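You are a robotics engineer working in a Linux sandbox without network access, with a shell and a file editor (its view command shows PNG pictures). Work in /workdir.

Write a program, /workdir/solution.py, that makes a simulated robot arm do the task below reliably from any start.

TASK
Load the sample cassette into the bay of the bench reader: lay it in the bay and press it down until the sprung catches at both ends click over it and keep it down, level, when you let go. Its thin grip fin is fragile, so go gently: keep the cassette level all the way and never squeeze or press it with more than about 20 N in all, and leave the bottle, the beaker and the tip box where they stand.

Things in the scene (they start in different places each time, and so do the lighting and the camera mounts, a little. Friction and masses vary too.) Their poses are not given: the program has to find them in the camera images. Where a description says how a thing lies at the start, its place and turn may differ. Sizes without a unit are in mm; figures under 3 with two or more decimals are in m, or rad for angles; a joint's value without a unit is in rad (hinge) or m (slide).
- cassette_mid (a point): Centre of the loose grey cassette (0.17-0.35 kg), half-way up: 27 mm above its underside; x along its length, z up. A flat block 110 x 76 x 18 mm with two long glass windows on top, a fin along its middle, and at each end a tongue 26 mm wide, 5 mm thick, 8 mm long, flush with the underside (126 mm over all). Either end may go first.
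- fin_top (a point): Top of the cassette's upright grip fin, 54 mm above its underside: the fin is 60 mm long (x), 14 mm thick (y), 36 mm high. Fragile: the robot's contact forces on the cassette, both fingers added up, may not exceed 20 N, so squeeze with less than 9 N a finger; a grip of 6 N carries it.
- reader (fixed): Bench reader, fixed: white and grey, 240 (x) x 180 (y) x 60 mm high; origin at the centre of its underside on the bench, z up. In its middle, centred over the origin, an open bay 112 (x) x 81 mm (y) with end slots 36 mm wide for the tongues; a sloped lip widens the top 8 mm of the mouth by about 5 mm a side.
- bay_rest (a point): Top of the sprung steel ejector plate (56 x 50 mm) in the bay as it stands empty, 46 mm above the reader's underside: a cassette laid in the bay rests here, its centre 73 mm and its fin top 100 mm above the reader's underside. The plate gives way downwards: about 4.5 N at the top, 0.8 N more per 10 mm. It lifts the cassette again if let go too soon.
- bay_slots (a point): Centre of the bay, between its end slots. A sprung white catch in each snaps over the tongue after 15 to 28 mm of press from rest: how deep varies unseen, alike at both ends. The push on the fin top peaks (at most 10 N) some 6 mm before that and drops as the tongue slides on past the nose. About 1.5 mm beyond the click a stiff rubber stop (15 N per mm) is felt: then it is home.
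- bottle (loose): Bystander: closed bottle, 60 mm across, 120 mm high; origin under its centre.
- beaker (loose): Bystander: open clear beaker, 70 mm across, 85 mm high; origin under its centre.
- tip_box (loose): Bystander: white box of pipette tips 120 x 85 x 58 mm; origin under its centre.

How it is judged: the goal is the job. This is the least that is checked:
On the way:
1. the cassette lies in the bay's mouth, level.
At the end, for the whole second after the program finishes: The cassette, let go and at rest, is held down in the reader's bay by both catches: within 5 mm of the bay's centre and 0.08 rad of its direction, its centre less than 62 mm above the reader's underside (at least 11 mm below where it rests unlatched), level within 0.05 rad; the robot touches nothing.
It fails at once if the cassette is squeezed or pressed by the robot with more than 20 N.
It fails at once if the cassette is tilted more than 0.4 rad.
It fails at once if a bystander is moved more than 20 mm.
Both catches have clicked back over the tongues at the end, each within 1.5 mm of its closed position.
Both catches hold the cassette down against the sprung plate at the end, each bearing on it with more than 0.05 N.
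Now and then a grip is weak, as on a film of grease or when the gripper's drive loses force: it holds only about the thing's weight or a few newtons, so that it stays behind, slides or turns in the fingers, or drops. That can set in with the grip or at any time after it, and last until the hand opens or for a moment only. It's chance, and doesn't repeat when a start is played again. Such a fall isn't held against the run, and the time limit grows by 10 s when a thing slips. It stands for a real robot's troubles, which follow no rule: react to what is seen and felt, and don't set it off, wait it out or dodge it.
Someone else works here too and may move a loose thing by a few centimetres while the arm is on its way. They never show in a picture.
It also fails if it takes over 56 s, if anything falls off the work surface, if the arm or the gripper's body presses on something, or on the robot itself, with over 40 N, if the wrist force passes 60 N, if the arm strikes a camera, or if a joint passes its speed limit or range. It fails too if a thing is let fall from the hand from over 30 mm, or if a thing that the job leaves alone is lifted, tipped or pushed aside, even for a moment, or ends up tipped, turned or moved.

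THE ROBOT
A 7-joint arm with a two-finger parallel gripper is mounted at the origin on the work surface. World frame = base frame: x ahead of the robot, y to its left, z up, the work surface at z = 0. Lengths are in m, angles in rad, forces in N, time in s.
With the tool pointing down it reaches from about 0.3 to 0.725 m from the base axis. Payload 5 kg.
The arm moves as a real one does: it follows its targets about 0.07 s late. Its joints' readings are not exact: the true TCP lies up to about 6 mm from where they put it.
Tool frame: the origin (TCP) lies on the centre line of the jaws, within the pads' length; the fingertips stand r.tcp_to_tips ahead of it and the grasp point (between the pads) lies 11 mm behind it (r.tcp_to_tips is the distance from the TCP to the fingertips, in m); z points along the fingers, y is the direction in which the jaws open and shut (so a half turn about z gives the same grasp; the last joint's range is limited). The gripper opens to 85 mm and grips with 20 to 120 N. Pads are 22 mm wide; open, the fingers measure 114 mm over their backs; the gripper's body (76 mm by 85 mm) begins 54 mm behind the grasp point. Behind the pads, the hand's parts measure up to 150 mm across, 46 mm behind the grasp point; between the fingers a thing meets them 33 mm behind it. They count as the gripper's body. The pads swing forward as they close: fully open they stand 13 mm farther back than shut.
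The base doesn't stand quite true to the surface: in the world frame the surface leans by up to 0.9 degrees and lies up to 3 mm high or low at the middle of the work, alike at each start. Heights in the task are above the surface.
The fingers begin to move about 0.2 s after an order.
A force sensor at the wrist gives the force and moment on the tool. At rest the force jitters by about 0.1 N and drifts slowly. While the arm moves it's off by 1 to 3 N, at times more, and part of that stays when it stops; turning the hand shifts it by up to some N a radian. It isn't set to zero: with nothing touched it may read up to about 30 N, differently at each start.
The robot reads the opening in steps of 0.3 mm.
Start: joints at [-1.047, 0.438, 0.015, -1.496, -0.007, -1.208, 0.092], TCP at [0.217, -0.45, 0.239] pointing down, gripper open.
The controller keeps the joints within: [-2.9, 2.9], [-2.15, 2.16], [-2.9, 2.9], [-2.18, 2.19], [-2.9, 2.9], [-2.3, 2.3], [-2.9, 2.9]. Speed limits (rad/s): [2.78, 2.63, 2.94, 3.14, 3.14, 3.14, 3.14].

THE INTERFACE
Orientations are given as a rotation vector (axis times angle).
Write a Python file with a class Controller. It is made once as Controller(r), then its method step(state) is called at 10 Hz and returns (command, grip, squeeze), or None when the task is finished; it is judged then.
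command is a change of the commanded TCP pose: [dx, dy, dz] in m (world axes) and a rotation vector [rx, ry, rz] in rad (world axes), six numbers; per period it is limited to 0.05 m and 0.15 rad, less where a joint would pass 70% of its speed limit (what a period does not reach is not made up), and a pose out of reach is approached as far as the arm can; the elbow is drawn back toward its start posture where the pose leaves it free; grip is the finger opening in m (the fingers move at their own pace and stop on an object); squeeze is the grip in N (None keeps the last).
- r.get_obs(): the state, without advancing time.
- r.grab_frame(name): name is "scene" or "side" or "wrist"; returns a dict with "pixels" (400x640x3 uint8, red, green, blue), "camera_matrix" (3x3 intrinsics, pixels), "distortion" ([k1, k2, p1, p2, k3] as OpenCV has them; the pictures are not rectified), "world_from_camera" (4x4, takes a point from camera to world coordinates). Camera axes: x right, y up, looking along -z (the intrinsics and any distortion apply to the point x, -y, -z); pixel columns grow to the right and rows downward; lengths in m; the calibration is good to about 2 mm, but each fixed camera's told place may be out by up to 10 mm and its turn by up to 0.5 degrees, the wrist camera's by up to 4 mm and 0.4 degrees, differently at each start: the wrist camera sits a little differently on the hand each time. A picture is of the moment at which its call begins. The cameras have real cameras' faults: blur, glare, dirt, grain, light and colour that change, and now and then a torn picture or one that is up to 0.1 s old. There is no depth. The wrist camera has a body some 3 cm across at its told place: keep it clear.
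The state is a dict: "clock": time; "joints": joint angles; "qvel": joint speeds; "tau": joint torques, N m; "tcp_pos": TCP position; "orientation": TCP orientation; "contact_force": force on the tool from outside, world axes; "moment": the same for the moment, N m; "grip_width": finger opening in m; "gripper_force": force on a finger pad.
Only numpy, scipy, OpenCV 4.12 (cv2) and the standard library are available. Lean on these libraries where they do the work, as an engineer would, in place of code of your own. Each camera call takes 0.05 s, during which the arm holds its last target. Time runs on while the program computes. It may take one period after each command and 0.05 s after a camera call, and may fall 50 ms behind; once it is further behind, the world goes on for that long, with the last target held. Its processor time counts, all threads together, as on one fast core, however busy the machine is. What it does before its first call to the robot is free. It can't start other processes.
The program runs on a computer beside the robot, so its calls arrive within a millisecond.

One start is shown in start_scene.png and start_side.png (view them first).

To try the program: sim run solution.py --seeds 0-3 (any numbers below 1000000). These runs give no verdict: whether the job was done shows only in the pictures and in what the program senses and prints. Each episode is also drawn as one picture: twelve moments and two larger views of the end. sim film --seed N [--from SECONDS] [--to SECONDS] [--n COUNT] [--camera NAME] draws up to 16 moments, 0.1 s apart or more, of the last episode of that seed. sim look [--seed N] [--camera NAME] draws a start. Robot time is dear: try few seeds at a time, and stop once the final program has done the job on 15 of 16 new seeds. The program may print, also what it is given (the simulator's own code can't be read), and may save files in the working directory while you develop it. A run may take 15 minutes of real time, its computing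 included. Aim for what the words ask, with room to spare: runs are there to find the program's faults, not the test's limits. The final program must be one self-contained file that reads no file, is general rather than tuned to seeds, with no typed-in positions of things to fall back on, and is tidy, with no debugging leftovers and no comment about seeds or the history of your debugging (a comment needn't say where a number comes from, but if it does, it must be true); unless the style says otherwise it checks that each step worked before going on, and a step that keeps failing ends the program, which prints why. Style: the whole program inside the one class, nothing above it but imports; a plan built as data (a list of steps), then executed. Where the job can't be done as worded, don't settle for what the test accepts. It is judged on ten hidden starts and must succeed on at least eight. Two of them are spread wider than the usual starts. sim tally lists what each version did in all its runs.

View /workdir/start_scene.png

View /workdir/start_side.png

```bash
cd /workdir; ls -la; sim --help; nproc; python3 -c "import cv2,scipy,numpy;print(cv2.__version__,scipy.__version__,numpy.__version__)"; python3 -c "import matplotlib"
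```

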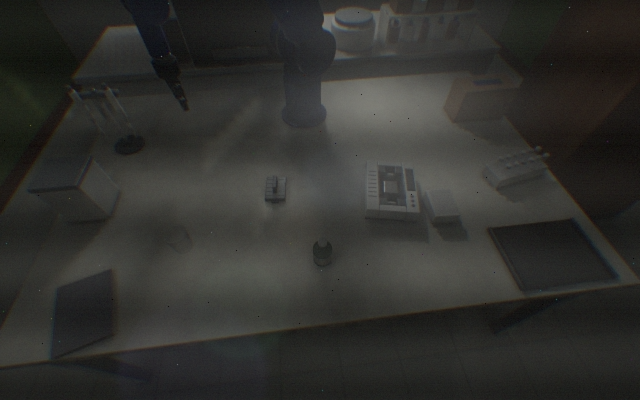

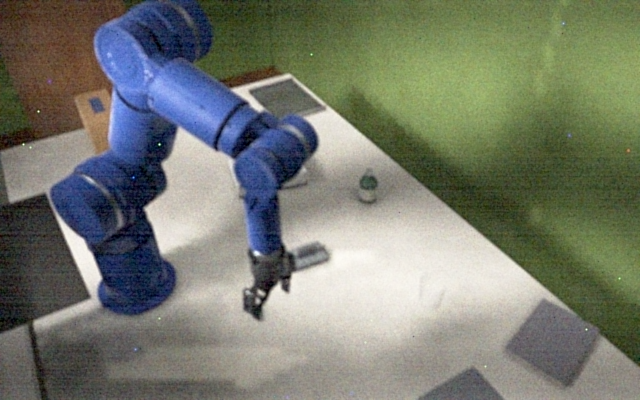

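```text
total 724
drwxr-xr-x  3 agent agent   4096 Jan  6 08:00 .
drwxr-xr-x 23 root  root    4096 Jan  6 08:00 ..
drwxr-xr-x  2 agent agent   4096 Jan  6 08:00 pics
-rw-r--r--  1 agent agent 305663 Jan  1  1970 start_scene.png
-rw-r--r--  1 agent agent 418603 Jan  1  1970 start_side.png
usage: sim [-h] {run,look,film,tally} ...

positional arguments:
  {run,look,film,tally}

options:
  -h, --help            show this help message and exit
4
4.12.0 1.16.1 2.3.5
Traceback (most recent call last):
  File "<string>", line 1, in <module>
    import matplotlib
ModuleNotFoundError: No module named 'matplotlib'
```

```bash
cd /workdir; sim run --help; sim look --help; sim film --help; for s in 0 1 2 3 4 5; do sim look --seed $s --camera scene; done; sim look --seed 0 --camera wrist; ls pics
```

```text
usage: sim run [-h] [--seeds SEEDS] [--film] program

positional arguments:
  program

options:
  -h, --help     show this help message and exit
  --seeds SEEDS
  --film
usage: sim look [-h] [--seed SEED] [--camera CAMERA]

options:
  -h, --help       show this help message and exit
  --seed SEED
  --camera CAMERA
usage: sim film [-h] [--seed SEED] [--from START] [--to STOP] [--n N]
                [--camera CAMERA]

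options:
  -h, --help       show this help message and exit
  --seed SEED
  --from START
  --to STOP
  --n N
  --camera CAMERA
picture: /workdir/pics/look_1.png
picture: /workdir/pics/look_2.png
picture: /workdir/pics/look_3.png
picture: /workdir/pics/look_4.png
picture: /workdir/pics/look_5.png
picture: /workdir/pics/look_6.png
picture: /workdir/pics/look_7.png
look_1.png
look_2.png
look_3.png
look_4.png
look_5.png
look_6.png
look_7.png
```

```bash
cd /workdir; python3 -c "
import cv2,numpy as np
a=[cv2.imread(f'pics/look_{i}.png') for i in range(1,8)]
print([x.shape for x in a])
cv2.imwrite('m.png',np.vstack([np.hstack(a[0:2]),np.hstack(a[2:4]),np.hstack(a[4:6])]))"
```

View /workdir/m.png

View /workdir/pics/look_7.png

```text
[(400, 640, 3), (400, 640, 3), (400, 640, 3), (400, 640, 3), (400, 640, 3), (400, 640, 3), (400, 640, 3)]
```

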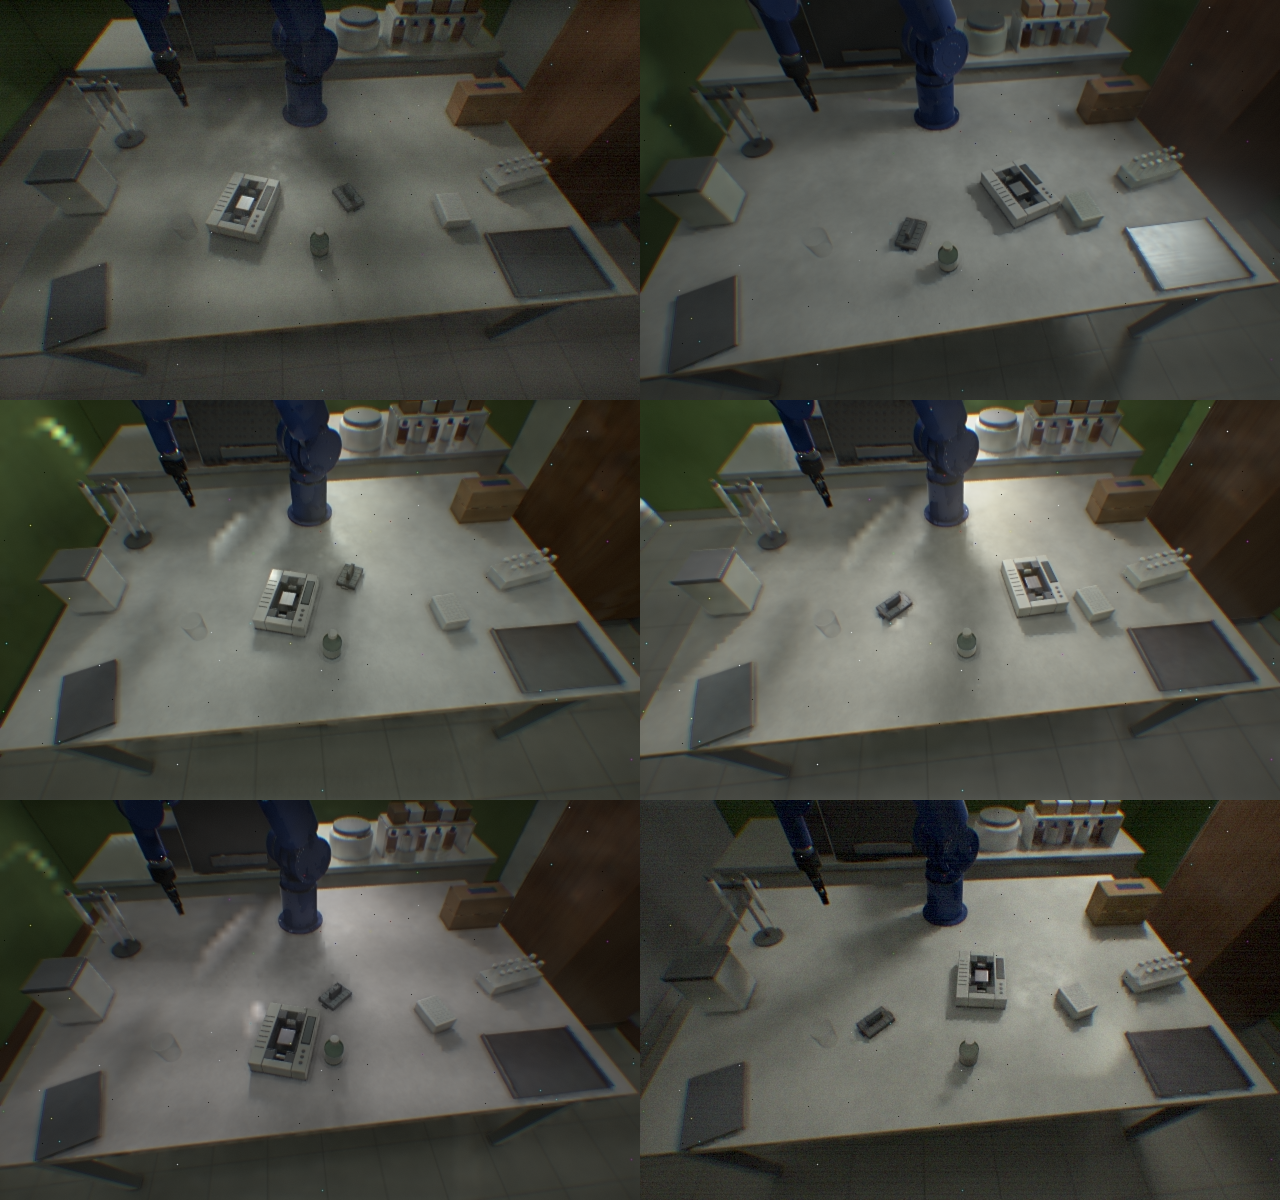

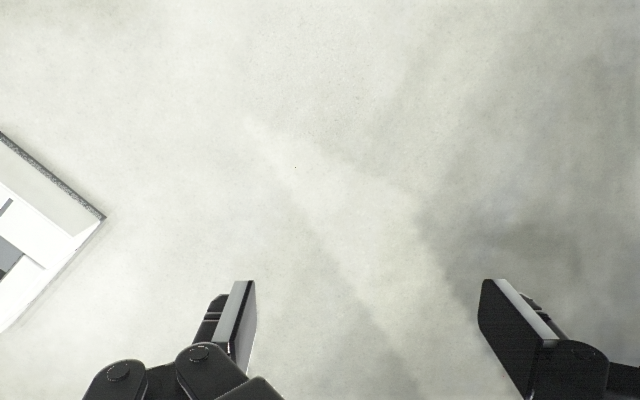

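```bash
cd /workdir; mkdir -p d; cat > probe.py <<'E'
import numpy as np, cv2, pickle, time
from scipy.spatial.transform import Rotation as R
np.set_printoptions(precision=4,suppress=True,linewidth=150)
class Controller:
    def __init__(s,r):
        s.r=r; s.g=s.run(); s.log=[]
        print(r.tcp_to_tips,[a for a in dir(r) if a[0]!='_'])
    def step(s,st):
        s.st=st
        return next(s.g,None)
    def snap(s,n):
        st=s.r.get_obs(); f=s.r.grab_frame(n); s.log.append((n,st,f)); return f
    def go(s,p,rot,grip=0.085,sq=None):
        while True:
            d=np.array(p)-s.p; w=(rot*s.R.inv()).as_rotvec()
            k=max(np.linalg.norm(d)/0.025,np.linalg.norm(w)/0.1,1)
            s.p=s.p+d/k; s.R=R.from_rotvec(w/k)*s.R
            yield np.r_[d/k,w/k],grip,sq
            if k==1:break
        for i in range(5): yield np.zeros(6),grip,sq
        print(s.st['clock'],s.st['tcp_pos'],s.p,(R.from_rotvec(s.st['orientation'])*s.R.inv()).as_rotvec(),s.st['joints'],s.st['contact_force'])
    def run(s):
        st=s.st; print(st)
        s.p=np.array(st['tcp_pos']); s.R=R.from_rotvec(st['orientation']); print(s.R.as_matrix())
        for n in('scene','side','wrist'):
            f=s.snap(n); print(n,f['camera_matrix'],f['distortion'],f['world_from_camera'],sep='\n')
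        T=np.eye(4);T[:3,:3]=s.R.as_matrix();T[:3,3]=s.p
        print(np.linalg.inv(T)@f['world_from_camera'])
        down=lambda a:R.from_euler('z',a)*R.from_euler('x',np.pi)
        x=s.R.as_matrix()[:,0]; a0=np.arctan2(x[1],x[0]); print(a0)
        a=round(a0/np.pi)*np.pi
        for p in([.4,-.2,.35],[.42,0,.38],[.4,.2,.35]):
            yield from s.go(p,down(a)); s.snap('wrist')
        for g,q in((0.03,6),(0.0,6),(0.02,6),(0,20)):
          for i in range(12):
            yield np.zeros(6),g,q
            print(g,q,round(s.st['clock'],2),s.st['grip_width'],s.st['gripper_force'])
          s.snap('wrist')
        pickle.dump(s.log,open('d/p_%d.pk'%(abs(s.log[0][2]['world_from_camera'][0,3])*1e6),'wb'))
E
sim run probe.py --seeds 0; ls d
```

```text
seed 0: ran (11.3 s)
  peaks (forces smoothed over 0.04 s; joint_speed as a share of its limit): {'wrist_N': 2.14, 'joint_speed': 0.2}
  printed:
    0.008 ['Unreachable', 'get_obs', 'grab_frame', 'tcp_to_tips']
    {'clock': 0.0, 'joints': array([-1.0467,  0.4381,  0.0151, -1.4968, -0.0067, -1.208 ,  0.0917]), 'qvel': array([-0.0021, -0.0009, -0.0017, -0.0001,  0.001 ,  0.003 ,  0.0002]), 'tau': array([ -0.3795, -70.7817,  -3.4805,  26.127 ,  -1.103 ,   0.0052,   0.0078]), 'tcp_pos': array([ 0.2168, -0.4501,  0.2388]), 'orientation': array([-2.6596,  1.6709,  0.0017]), 'contact_force': array([ 2.9113,  5.6066, -9.3917]), 'moment': array([ 0.1734, -0.0091,  0.047 ]), 'gripper_force': 0.0, 'grip_width': 0.08544600000000001}
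    [[ 0.434  -0.9009 -0.0006]
     [-0.9009 -0.434   0.0012]
     [-0.0013 -0.     -1.    ]]
    scene
    [[291.0111   0.     317.7278]
     [  0.     291.0111 204.2333]
     [  0.       0.       1.    ]]
    [0. 0. 0. 0. 0.]
    [[ 0.0962 -0.8008  0.5912  1.1828]
     [ 0.9953  0.0701 -0.067  -0.0585]
     [ 0.0122  0.5949  0.8037  0.8772]
     [ 0.      0.      0.      1.    ]]
    side
    [[534.53   0.   319.5 ]
     [  0.   534.53 199.5 ]
     [  0.     0.     1.  ]]
    [0. 0. 0. 0. 0.]
    [[ 0.8769  0.2949 -0.3795 -0.0327]
     [-0.4806  0.5482 -0.6845 -1.1358]
     [ 0.0061  0.7826  0.6224  1.0895]
     [ 0.      0.      0.      1.    ]]
    wrist
    [[389.92   0.   318.7 ]
     [  0.   389.38 199.3 ]
     [  0.     0.     1.  ]]
    [-0.0542  0.0625  0.0002  0.0003 -0.0209]
    [[-0.9005  0.4129  0.1366  0.2682]
     [-0.4349 -0.8544 -0.2845 -0.5142]
     [-0.0007 -0.3156  0.9489  0.3731]
     [ 0.      0.      0.      1.    ]]
    [[ 0.001   0.9493  0.3144  0.0799]
     [ 1.     -0.0012  0.0004 -0.0185]
     [ 0.0007  0.3144 -0.9493 -0.1344]
     [ 0.      0.      0.      1.    ]]
    -1.1218811436073852
    2.05 [ 0.3996 -0.2018  0.3512] [ 0.4  -0.2   0.35] [-0.0038 -0.0014 -0.0006] [-0.5488  0.1998  0.2266 -1.4859 -0.0481 -1.4585 -0.3203] [ 2.1765  5.2621 -9.6918]
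    3.5 [ 0.4199 -0.0011  0.3825] [0.42 0.   0.38] [-0.001 -0.006 -0.004] [-0.1103  0.1201  0.2488 -1.491  -0.0313 -1.5284  0.1424] [ 1.8228  5.5801 -9.6039]
    4.95 [0.4003 0.1985 0.3508] [0.4  0.2  0.35] [-0.0016 -0.0016 -0.0025] [ 0.334   0.188   0.2806 -1.5018 -0.0544 -1.4587  0.619 ] [ 1.8475  5.4768 -9.5243]
    0.03 6 5.1 0.08488200000000001 0.0
    0.03 6 5.2 0.08488200000000001 0.0
    0.03 6 5.3 0.072756 0.0
    0.03 6 5.4 0.05865600000000001 0.0
    0.03 6 5.5 0.043428 0.0
    0.03 6 5.6 0.030174000000000003 0.0
    0.03 6 5.7 0.029892000000000002 0.0
    0.03 6 5.8 0.029892000000000002 0.0
    0.03 6 5.9 0.029892000000000002 0.0
    0.03 6 6.0 0.029892000000000002 0.0
    0.03 6 6.1 0.029892000000000002 0.0
    0.03 6 6.2 0.029892000000000002 0.0
    0.0 6 6.35 0.029892000000000002 0.0
    0.0 6 6.45 0.029892000000000002 0.0
    0.0 6 6.55 0.016638 0.0
    0.0 6 6.65 0.0016920000000000001 0.0
    0.0 6 6.75 0.0 0.0
    0.0 6 6.85 0.0 0.0
    0.0 6 6.95 0.0 0.0
    0.0 6 7.05 0.0 0.0
    0.0 6 7.15 0.0 0.0
    0.0 6 7.25 0.0 0.0
    0.0 6 7.35 0.0 0.0
    0.0 6 7.45 0.0 0.0
    0.02 6 7.6 0.0 0.0
    0.02 6 7.7 0.0 0.0
    0.02 6 7.8 0.013254000000000002 0.0
    0.02 6 7.9 0.020022 0.0
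    0.02 6 8.0 0.020022 0.0
    0.02 6 8.1 0.020022 0.0
    0.02 6 8.2 0.020022 0.0
    0.02 6 8.3 0.020022 0.0
    0.02 6 8.4 0.020022 0.0
    0.02 6 8.5 0.020022 0.0
    0.02 6 8.6 0.020022 0.0
    0.02 6 8.7 0.020022 0.0
    0 20 8.85 0.020022 0.0
    0 20 8.95 0.020022 0.0
    0 20 9.05 0.006768000000000001 0.0
    0 20 9.15 0.0 0.0
    0 20 9.25 0.0 0.0
    0 20 9.35 0.0 0.0
    0 20 9.45 0.0 0.0
    0 20 9.55 0.0 0.0
    0 20 9.65 0.0 0.0
    0 20 9.75 0.0 0.0
    0 20 9.85 0.0 0.0
    0 20 9.95 0.0 0.0
seed 0 drawn, picture: /workdir/pics/film_1_0.png
1 run
p_1182836.pk
```

```bash
cd /workdir; python3 -c "
import cv2,numpy as np,pickle
L=pickle.load(open('d/p_1182836.pk','rb'))
a=[l[2]['pixels'][...,::-1] for l in L[3:9]]
cv2.imwrite('m.png',np.vstack([np.hstack(a[0:2]),np.hstack(a[2:4]),np.hstack(a[4:6])]))"
```

View /workdir/m.png

View /workdir/pics/film_1_0.png

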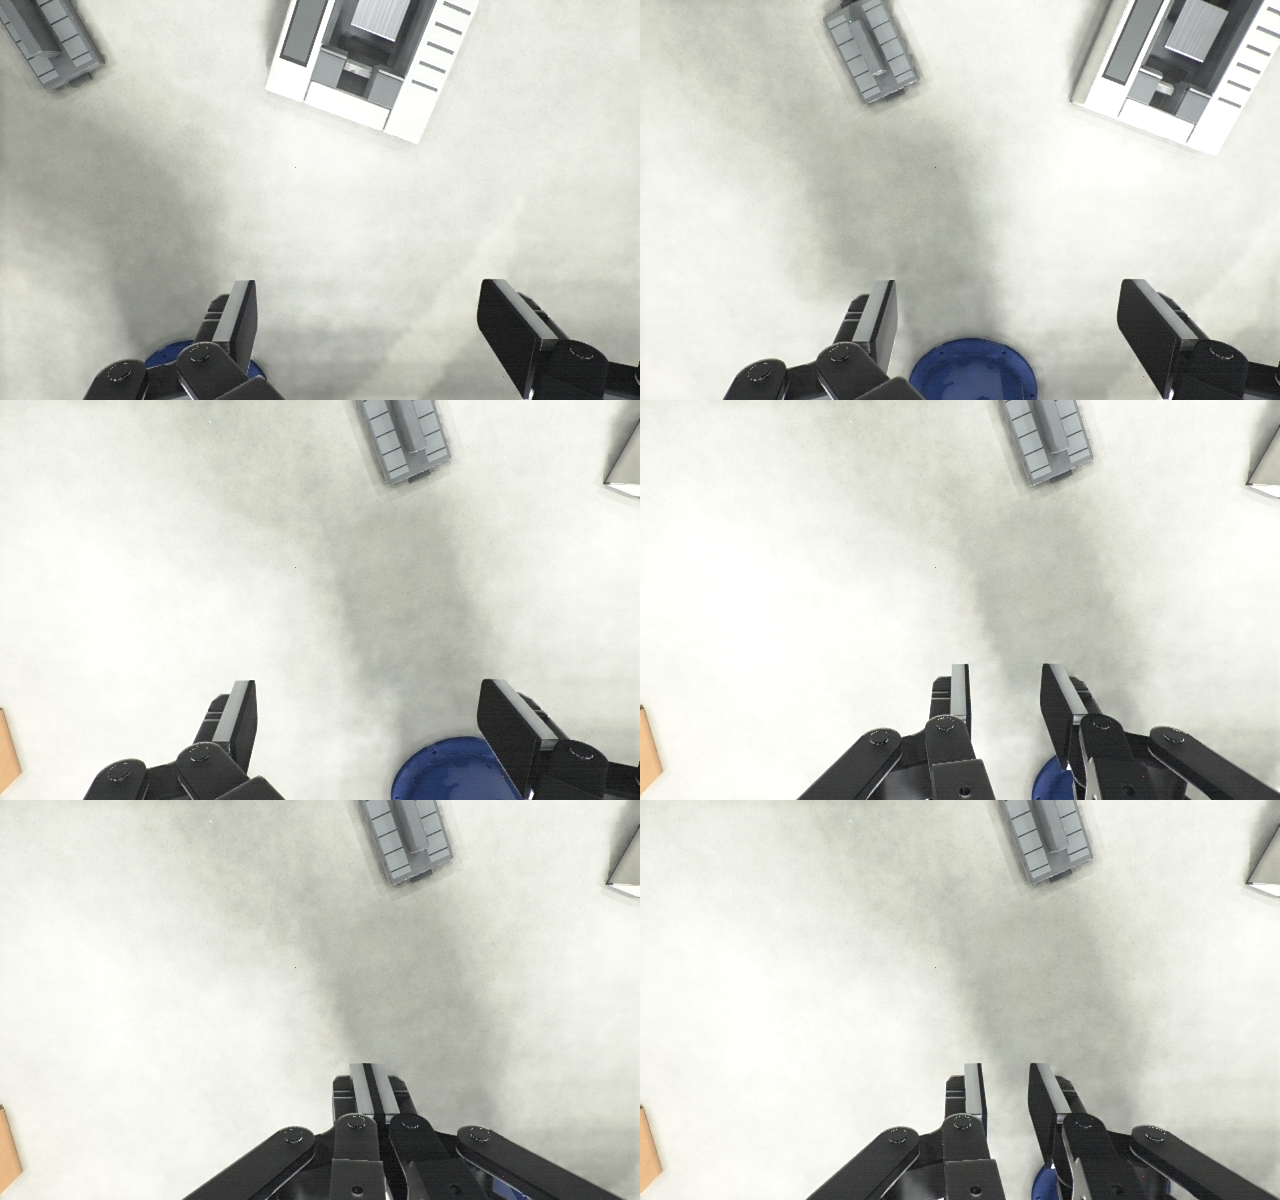

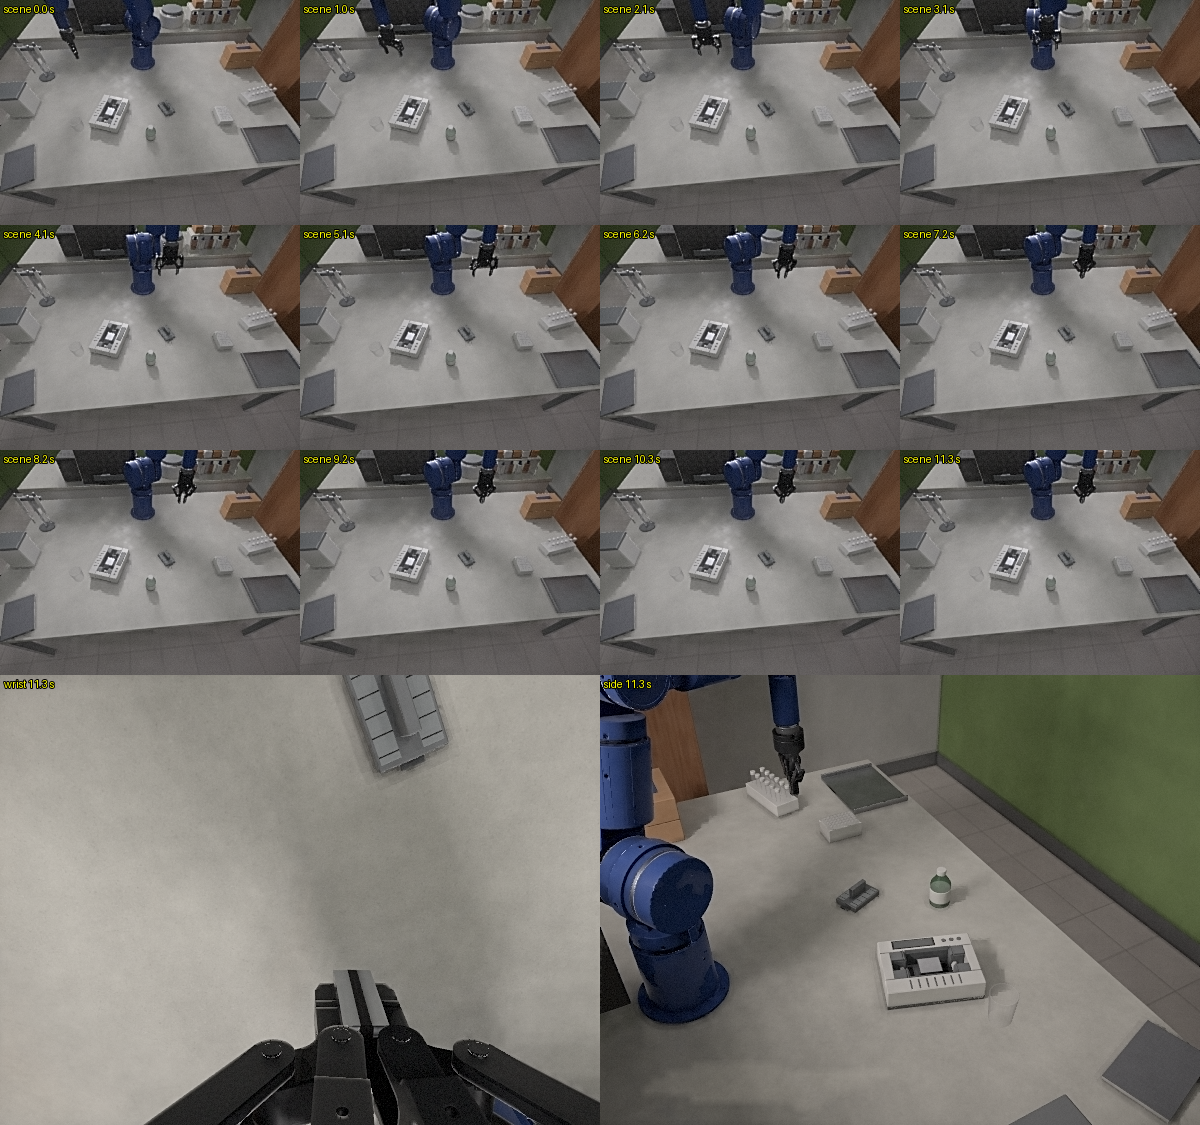

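```bash
cd /workdir; cat > u.py <<'E'
import cv2,numpy as np,pickle
np.set_printoptions(precision=4,suppress=True,linewidth=170)
def proj(f,P):
    T=np.diag([1,-1,-1,1])@np.linalg.inv(f['world_from_camera'])
    return cv2.projectPoints(np.asarray(P,float).reshape(-1,3),cv2.Rodrigues(T[:3,:3])[0],T[:3,3],np.array(f['camera_matrix']),np.array(f['distortion']))[0].reshape(-1,2)
def top(f,c,yaw,z,w,h,res):
    u,v=np.meshgrid((np.arange(w)-(w-1)/2)*res,-(np.arange(h)-(h-1)/2)*res)
    P=np.stack([c[0]+np.cos(yaw)*u-np.sin(yaw)*v,c[1]+np.sin(yaw)*u+np.cos(yaw)*v,0*u+z],-1)
    m=proj(f,P).reshape(h,w,2).astype('f4')
    return cv2.remap(f['pixels'][...,::-1].copy(),m,None,cv2.INTER_CUBIC)
def grid(a,n):
    a=list(a)
    while len(a)%n:a.append(a[0]*0)
    return np.vstack([np.hstack(a[i:i+n]) for i in range(0,len(a),n)])
E
python3 -c "
from u import *
L=pickle.load(open('d/p_1182836.pk','rb'))
cv2.imwrite('m.png',grid([top(L[i][2],(.5,0),0,z,600,800,.001) for i,z in((0,.06),(4,.018))],2))"
```

View /workdir/m.png

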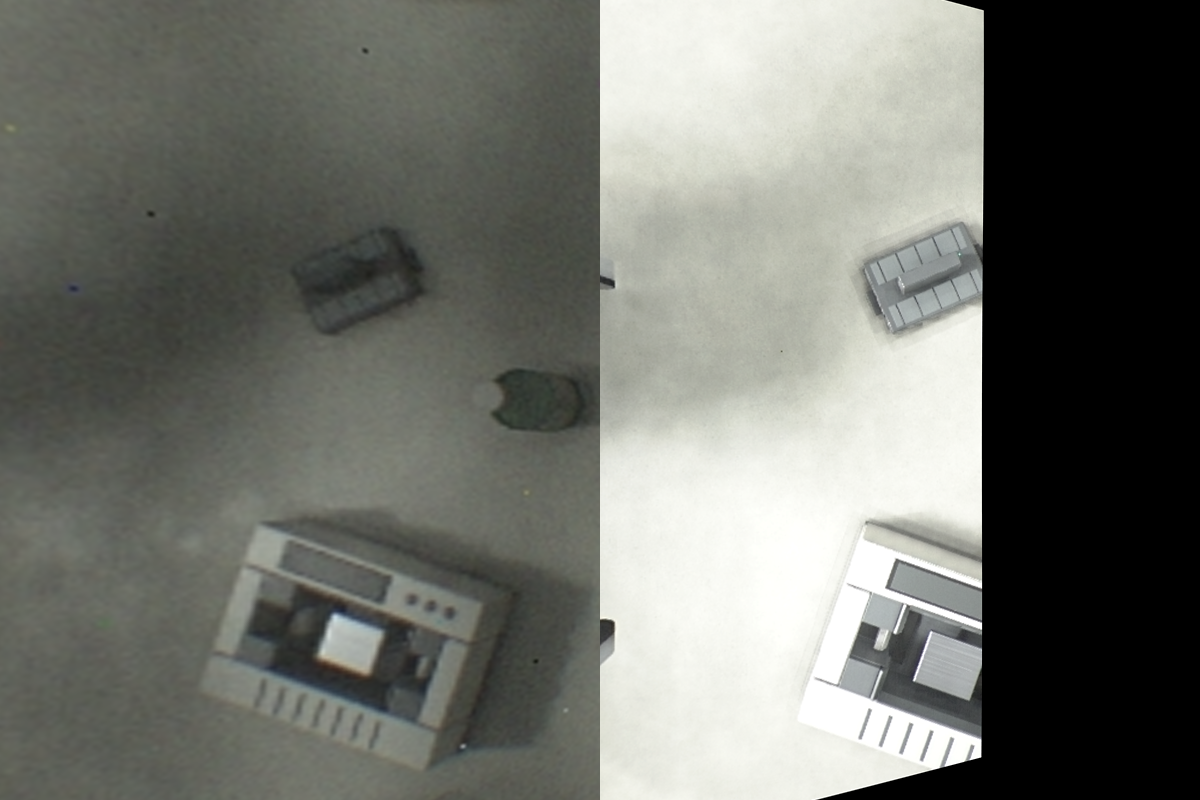

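```bash
cd /workdir; python3 - <<'E'
s=open('probe.py').read()
s=s[:s.index('    def run(s):')]+'''    def run(s):
        st=s.st
        s.p=np.array(st['tcp_pos']); s.R=R.from_rotvec(st['orientation'])
        down=lambda a:R.from_euler('z',a)*R.from_euler('x',np.pi)
        s.snap('scene')
        yield from s.go([.55,0,.45],R.from_euler('y',-.15)*down(0)); s.snap('wrist')
        for z in(.26,.17):
            yield from s.go([.545,-.245,z],down(-.34)); s.snap('wrist')
        yield from s.go([.545,-.245,.17],down(1.2)); s.snap('wrist')
        for z in(.2,.12,.075):
            yield from s.go([.53,.122,z],down(.41),.05); s.snap('wrist')
        yield from s.go([.53,.122,.036],down(.41),.05); s.snap('wrist')
        for g in [.02]*4+list(np.arange(.019,.008,-.001))+[0]*6:
            yield np.zeros(6),g,6
            print(round(g,4),round(s.st['clock'],2),s.st['grip_width'],s.st['gripper_force'],s.st['contact_force'])
        s.snap('wrist')
        yield from s.go([.53,.122,.06],down(.41),0,6); s.snap('wrist')
        yield from s.go([.53,.122,.17],down(.41),0,6); s.snap('wrist')
        for z in(.17,.12):
            yield from s.go([.545,-.245,z],down(-.34),0,6); s.snap('wrist');print(s.st['grip_width'],s.st['gripper_force'])
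        pickle.dump(s.log,open('d/p2.pk','wb'))
'''
open('probe2.py','w').write(s)
E
sim run probe2.py --seeds 0; python3 -c "
from u import *
L=pickle.load(open('d/p2.pk','rb'))
cv2.imwrite('m.png',grid([l[2]['pixels'][...,::-1] for l in L[1:14]],3))"
```

View /workdir/m.png

```text
seed 0: ran (20.5 s)
  peaks (forces smoothed over 0.04 s; joint_speed as a share of its limit): {'wrist_N': 10.7, 'joint_speed': 0.31}
  printed:
    0.008 ['Unreachable', 'get_obs', 'grab_frame', 'tcp_to_tips']
    2.95 [ 0.5486 -0.003   0.4512] [0.55 0.   0.45] [-0.0055 -0.0019 -0.0032] [-0.1679  0.3045  0.3943 -1.0689 -0.1519 -1.6406  0.1827] [ 1.9806  5.246  -9.4162]
    4.8 [ 0.5448 -0.2454  0.2599] [ 0.545 -0.245  0.26 ] [ 0.0005 -0.0004 -0.0007] [-0.4463  0.6189  0.1777 -1.1193 -0.1035 -1.4115  0.0566] [ 1.9208  5.4009 -9.6382]
    5.75 [ 0.5466 -0.2462  0.1736] [ 0.545 -0.245  0.17 ] [-0.0034 -0.0066  0.0002] [-0.4272  0.6855  0.1354 -1.2663 -0.0935 -1.1884  0.0525] [ 2.0586  5.1125 -9.2919]
    7.9 [ 0.5448 -0.2457  0.1701] [ 0.545 -0.245  0.17 ] [ 0.0004 -0.0002 -0.0002] [-0.5469  0.6509  0.3314 -1.34   -0.2139 -1.1855 -1.3977] [ 1.6064  4.3197 -9.1045]
    9.95 [0.5303 0.1212 0.2008] [0.53  0.122 0.2  ] [ 0.0007 -0.0024 -0.0007] [ 0.2402  0.546   0.0995 -1.4323 -0.0563 -1.1636 -0.0613] [ 1.3733  4.9926 -9.3351]
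    10.9 [0.5305 0.1216 0.1207] [0.53  0.122 0.12 ] [ 0.0005 -0.0011 -0.0012] [ 0.2593  0.6462  0.0699 -1.523  -0.0508 -0.9729 -0.0647] [ 1.6725  4.7055 -9.191 ]
    11.65 [0.5283 0.121  0.0749] [0.53  0.122 0.075] [-0.0007  0.0018  0.0001] [ 0.2682  0.7129  0.0563 -1.5614 -0.0483 -0.8706 -0.0677] [ 1.4086  4.8868 -9.1139]
    12.4 [0.5306 0.1214 0.0356] [0.53  0.122 0.036] [-0.0008 -0.0008  0.0006] [ 0.2745  0.7809  0.0466 -1.5741 -0.0477 -0.7872 -0.069 ] [ 1.3286  4.802  -9.2228]
    0.02 12.55 0.04991400000000001 0.0 [ 1.4425  4.9994 -9.1199]
    0.02 12.65 0.04991400000000001 0.0 [ 1.619   4.9265 -9.1766]
    0.02 12.75 0.036660000000000005 0.0 [ 1.2338  4.683  -9.2707]
    0.02 12.85 0.021714 0.0 [ 1.3672  4.7897 -9.4676]
    0.019 12.95 0.020022 0.0 [ 1.3749  4.7576 -9.4003]
    0.018 13.05 0.020022 0.0 [ 1.5652  4.6883 -9.371 ]
    0.017 13.15 0.018894 0.0 [ 1.8282  4.6604 -9.3977]
    0.016 13.25 0.018048 0.16891698818653822 [ 2.053   4.6044 -9.4362]
    0.015 13.35 0.01692 0.22070123814046383 [ 2.1822  4.4083 -9.4908]
    0.014 13.45 0.016074 0.23532346822321415 [ 1.8531  4.5798 -9.5021]
    0.013 13.55 0.014946000000000001 0.2197703719139099 [ 1.9392  4.5183 -9.7212]
    0.012 13.65 0.014100000000000001 0.8397918194532394 [  1.077    4.8584 -11.203 ]
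    0.011 13.75 0.013536000000000001 19.93963211774826 [  1.2818   4.8935 -11.6739]
    0.01 13.85 0.013536000000000001 19.941006302833557 [  1.4401   4.7843 -11.7223]
    0.009 13.95 0.013536000000000001 19.940933883190155 [  1.1212   4.8568 -11.6186]
    0 14.05 0.013536000000000001 19.940082728862762 [  1.183    4.9974 -11.7618]
    0 14.15 0.013536000000000001 19.940461814403534 [  1.3276   5.1633 -11.7057]
    0 14.25 0.013536000000000001 19.946537911891937 [  1.5386   4.7904 -11.5167]
    0 14.35 0.013536000000000001 19.942670166492462 [  1.5075   4.6849 -11.7342]
    0 14.45 0.013536000000000001 22.146670818328857 [-2.4142  4.9075  3.1574]
    0 14.55 0.013536000000000001 20.785072445869446 [ 0.8153  6.222  -5.8242]
    15.2 [0.5309 0.1222 0.0608] [0.53  0.122 0.06 ] [ 0.0015 -0.0026 -0.0001] [ 0.2829  0.7431  0.0337 -1.557  -0.0299 -0.8391 -0.0818] [  1.2829   4.6766 -11.8914]
    16.25 [0.5305 0.1216 0.1719] [0.53  0.122 0.17 ] [ 0.0016 -0.0037 -0.0006] [ 0.2754  0.589   0.0448 -1.4565 -0.0276 -1.0928 -0.0836] [  1.5579   4.6658 -11.906 ]
    18.3 [ 0.5453 -0.2438  0.1695] [ 0.545 -0.245  0.17 ] [0.0009 0.001  0.0022] [-0.337   0.7334 -0.023  -1.2103  0.0171 -1.1994 -0.022 ] [  2.5505   5.2001 -11.5307]
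    0.013536000000000001 19.92060273885727
    19.15 [ 0.5454 -0.2454  0.1194] [ 0.545 -0.245  0.12 ] [0.0002 0.0003 0.    ] [-0.3545  0.7785  0.0058 -1.2798 -0.0045 -1.0837 -0.0078] [  1.9162   5.1756 -11.7802]
    0.013536000000000001 19.906895756721497
seed 0 drawn, picture: /workdir/pics/film_2_0.png
1 run
```

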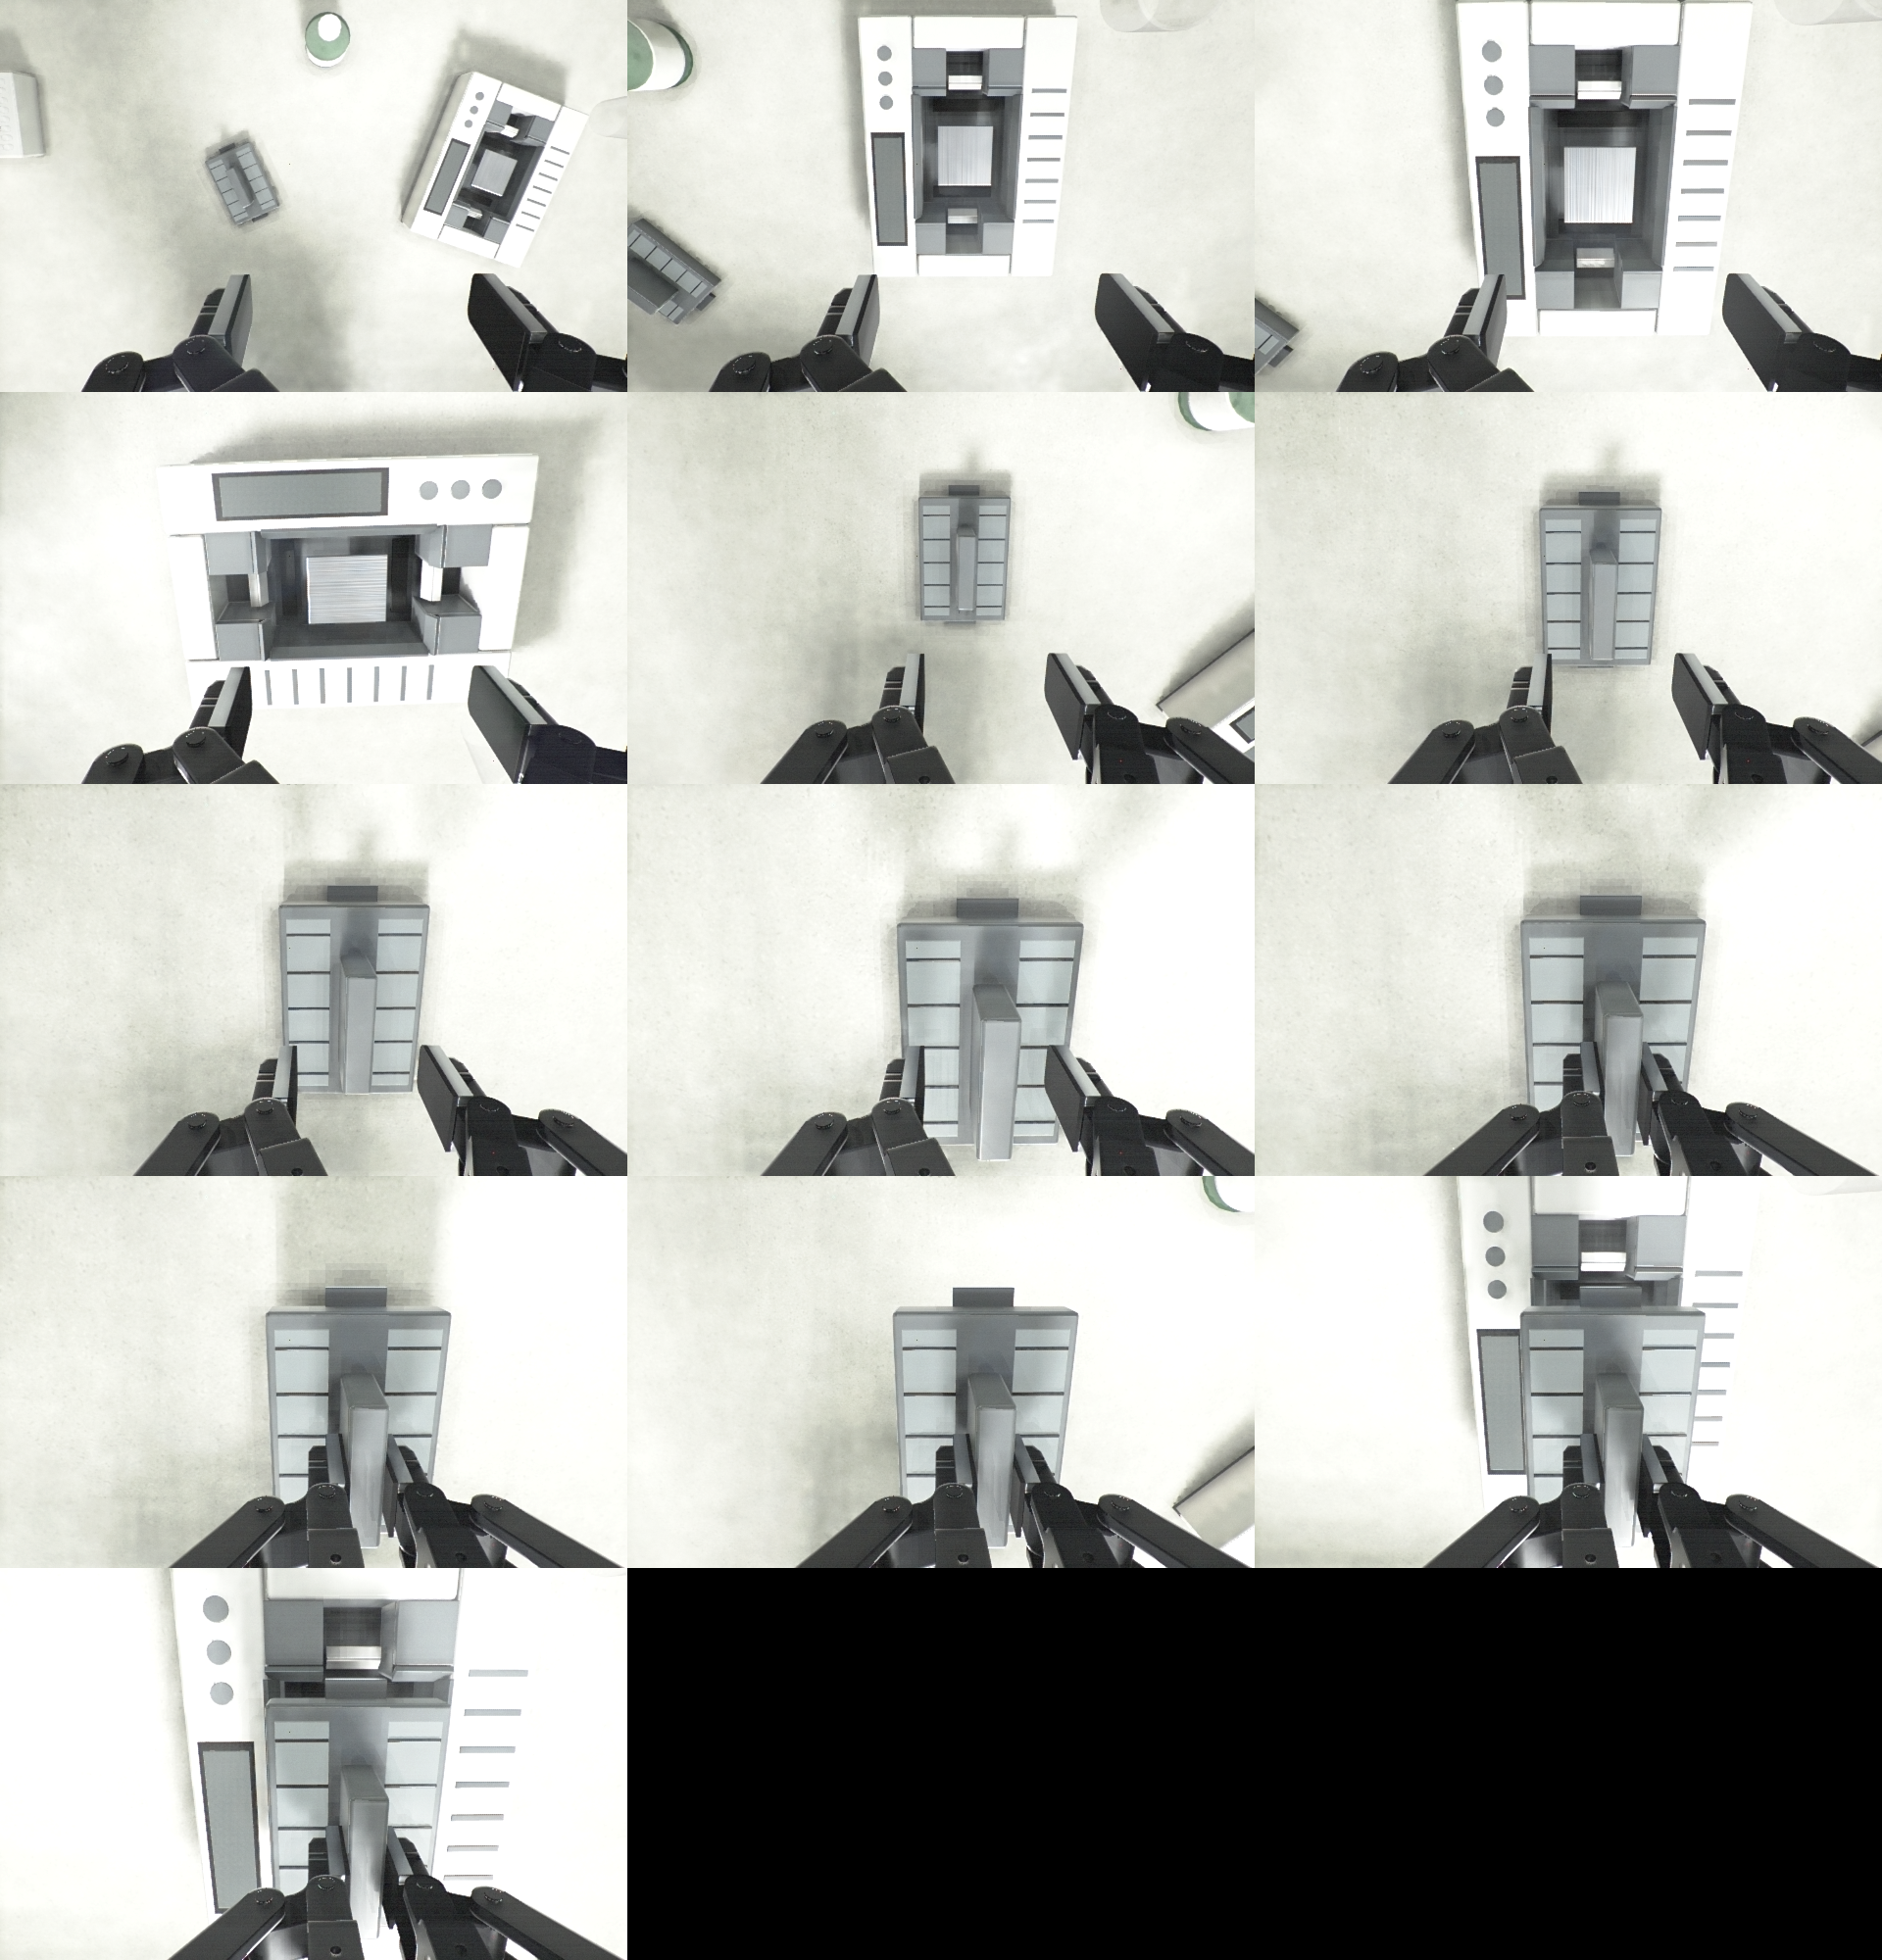

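```bash
cd /workdir; python3 -c "
from u import *
L=pickle.load(open('d/p2.pk','rb'))
def g(im,res):
    h,w=im.shape[:2]
    for k in range(-15,16):
        x=int(round((w-1)/2+k*.01/res));y=int(round((h-1)/2-k*.01/res))
        cv2.line(im,(x,0),(x,12),(0,0,255));cv2.line(im,(0,y),(12,y),(0,0,255))
        if k%2==0:cv2.putText(im,str(k*10),(x-10,25),0,.35,(0,0,255));cv2.putText(im,str(k*10),(14,y+4),0,.35,(0,0,255))
    return im
cv2.imwrite('m.png',grid([g(top(L[i][2],(.545,-.245),-.34,.06,900,700,.0003),.0003) for i in(2,4)]+[g(top(L[i][2],(.53,.122),.41,.018,900,700,.00015),.00015) for i in (6,7)],2))"
```

View /workdir/m.png

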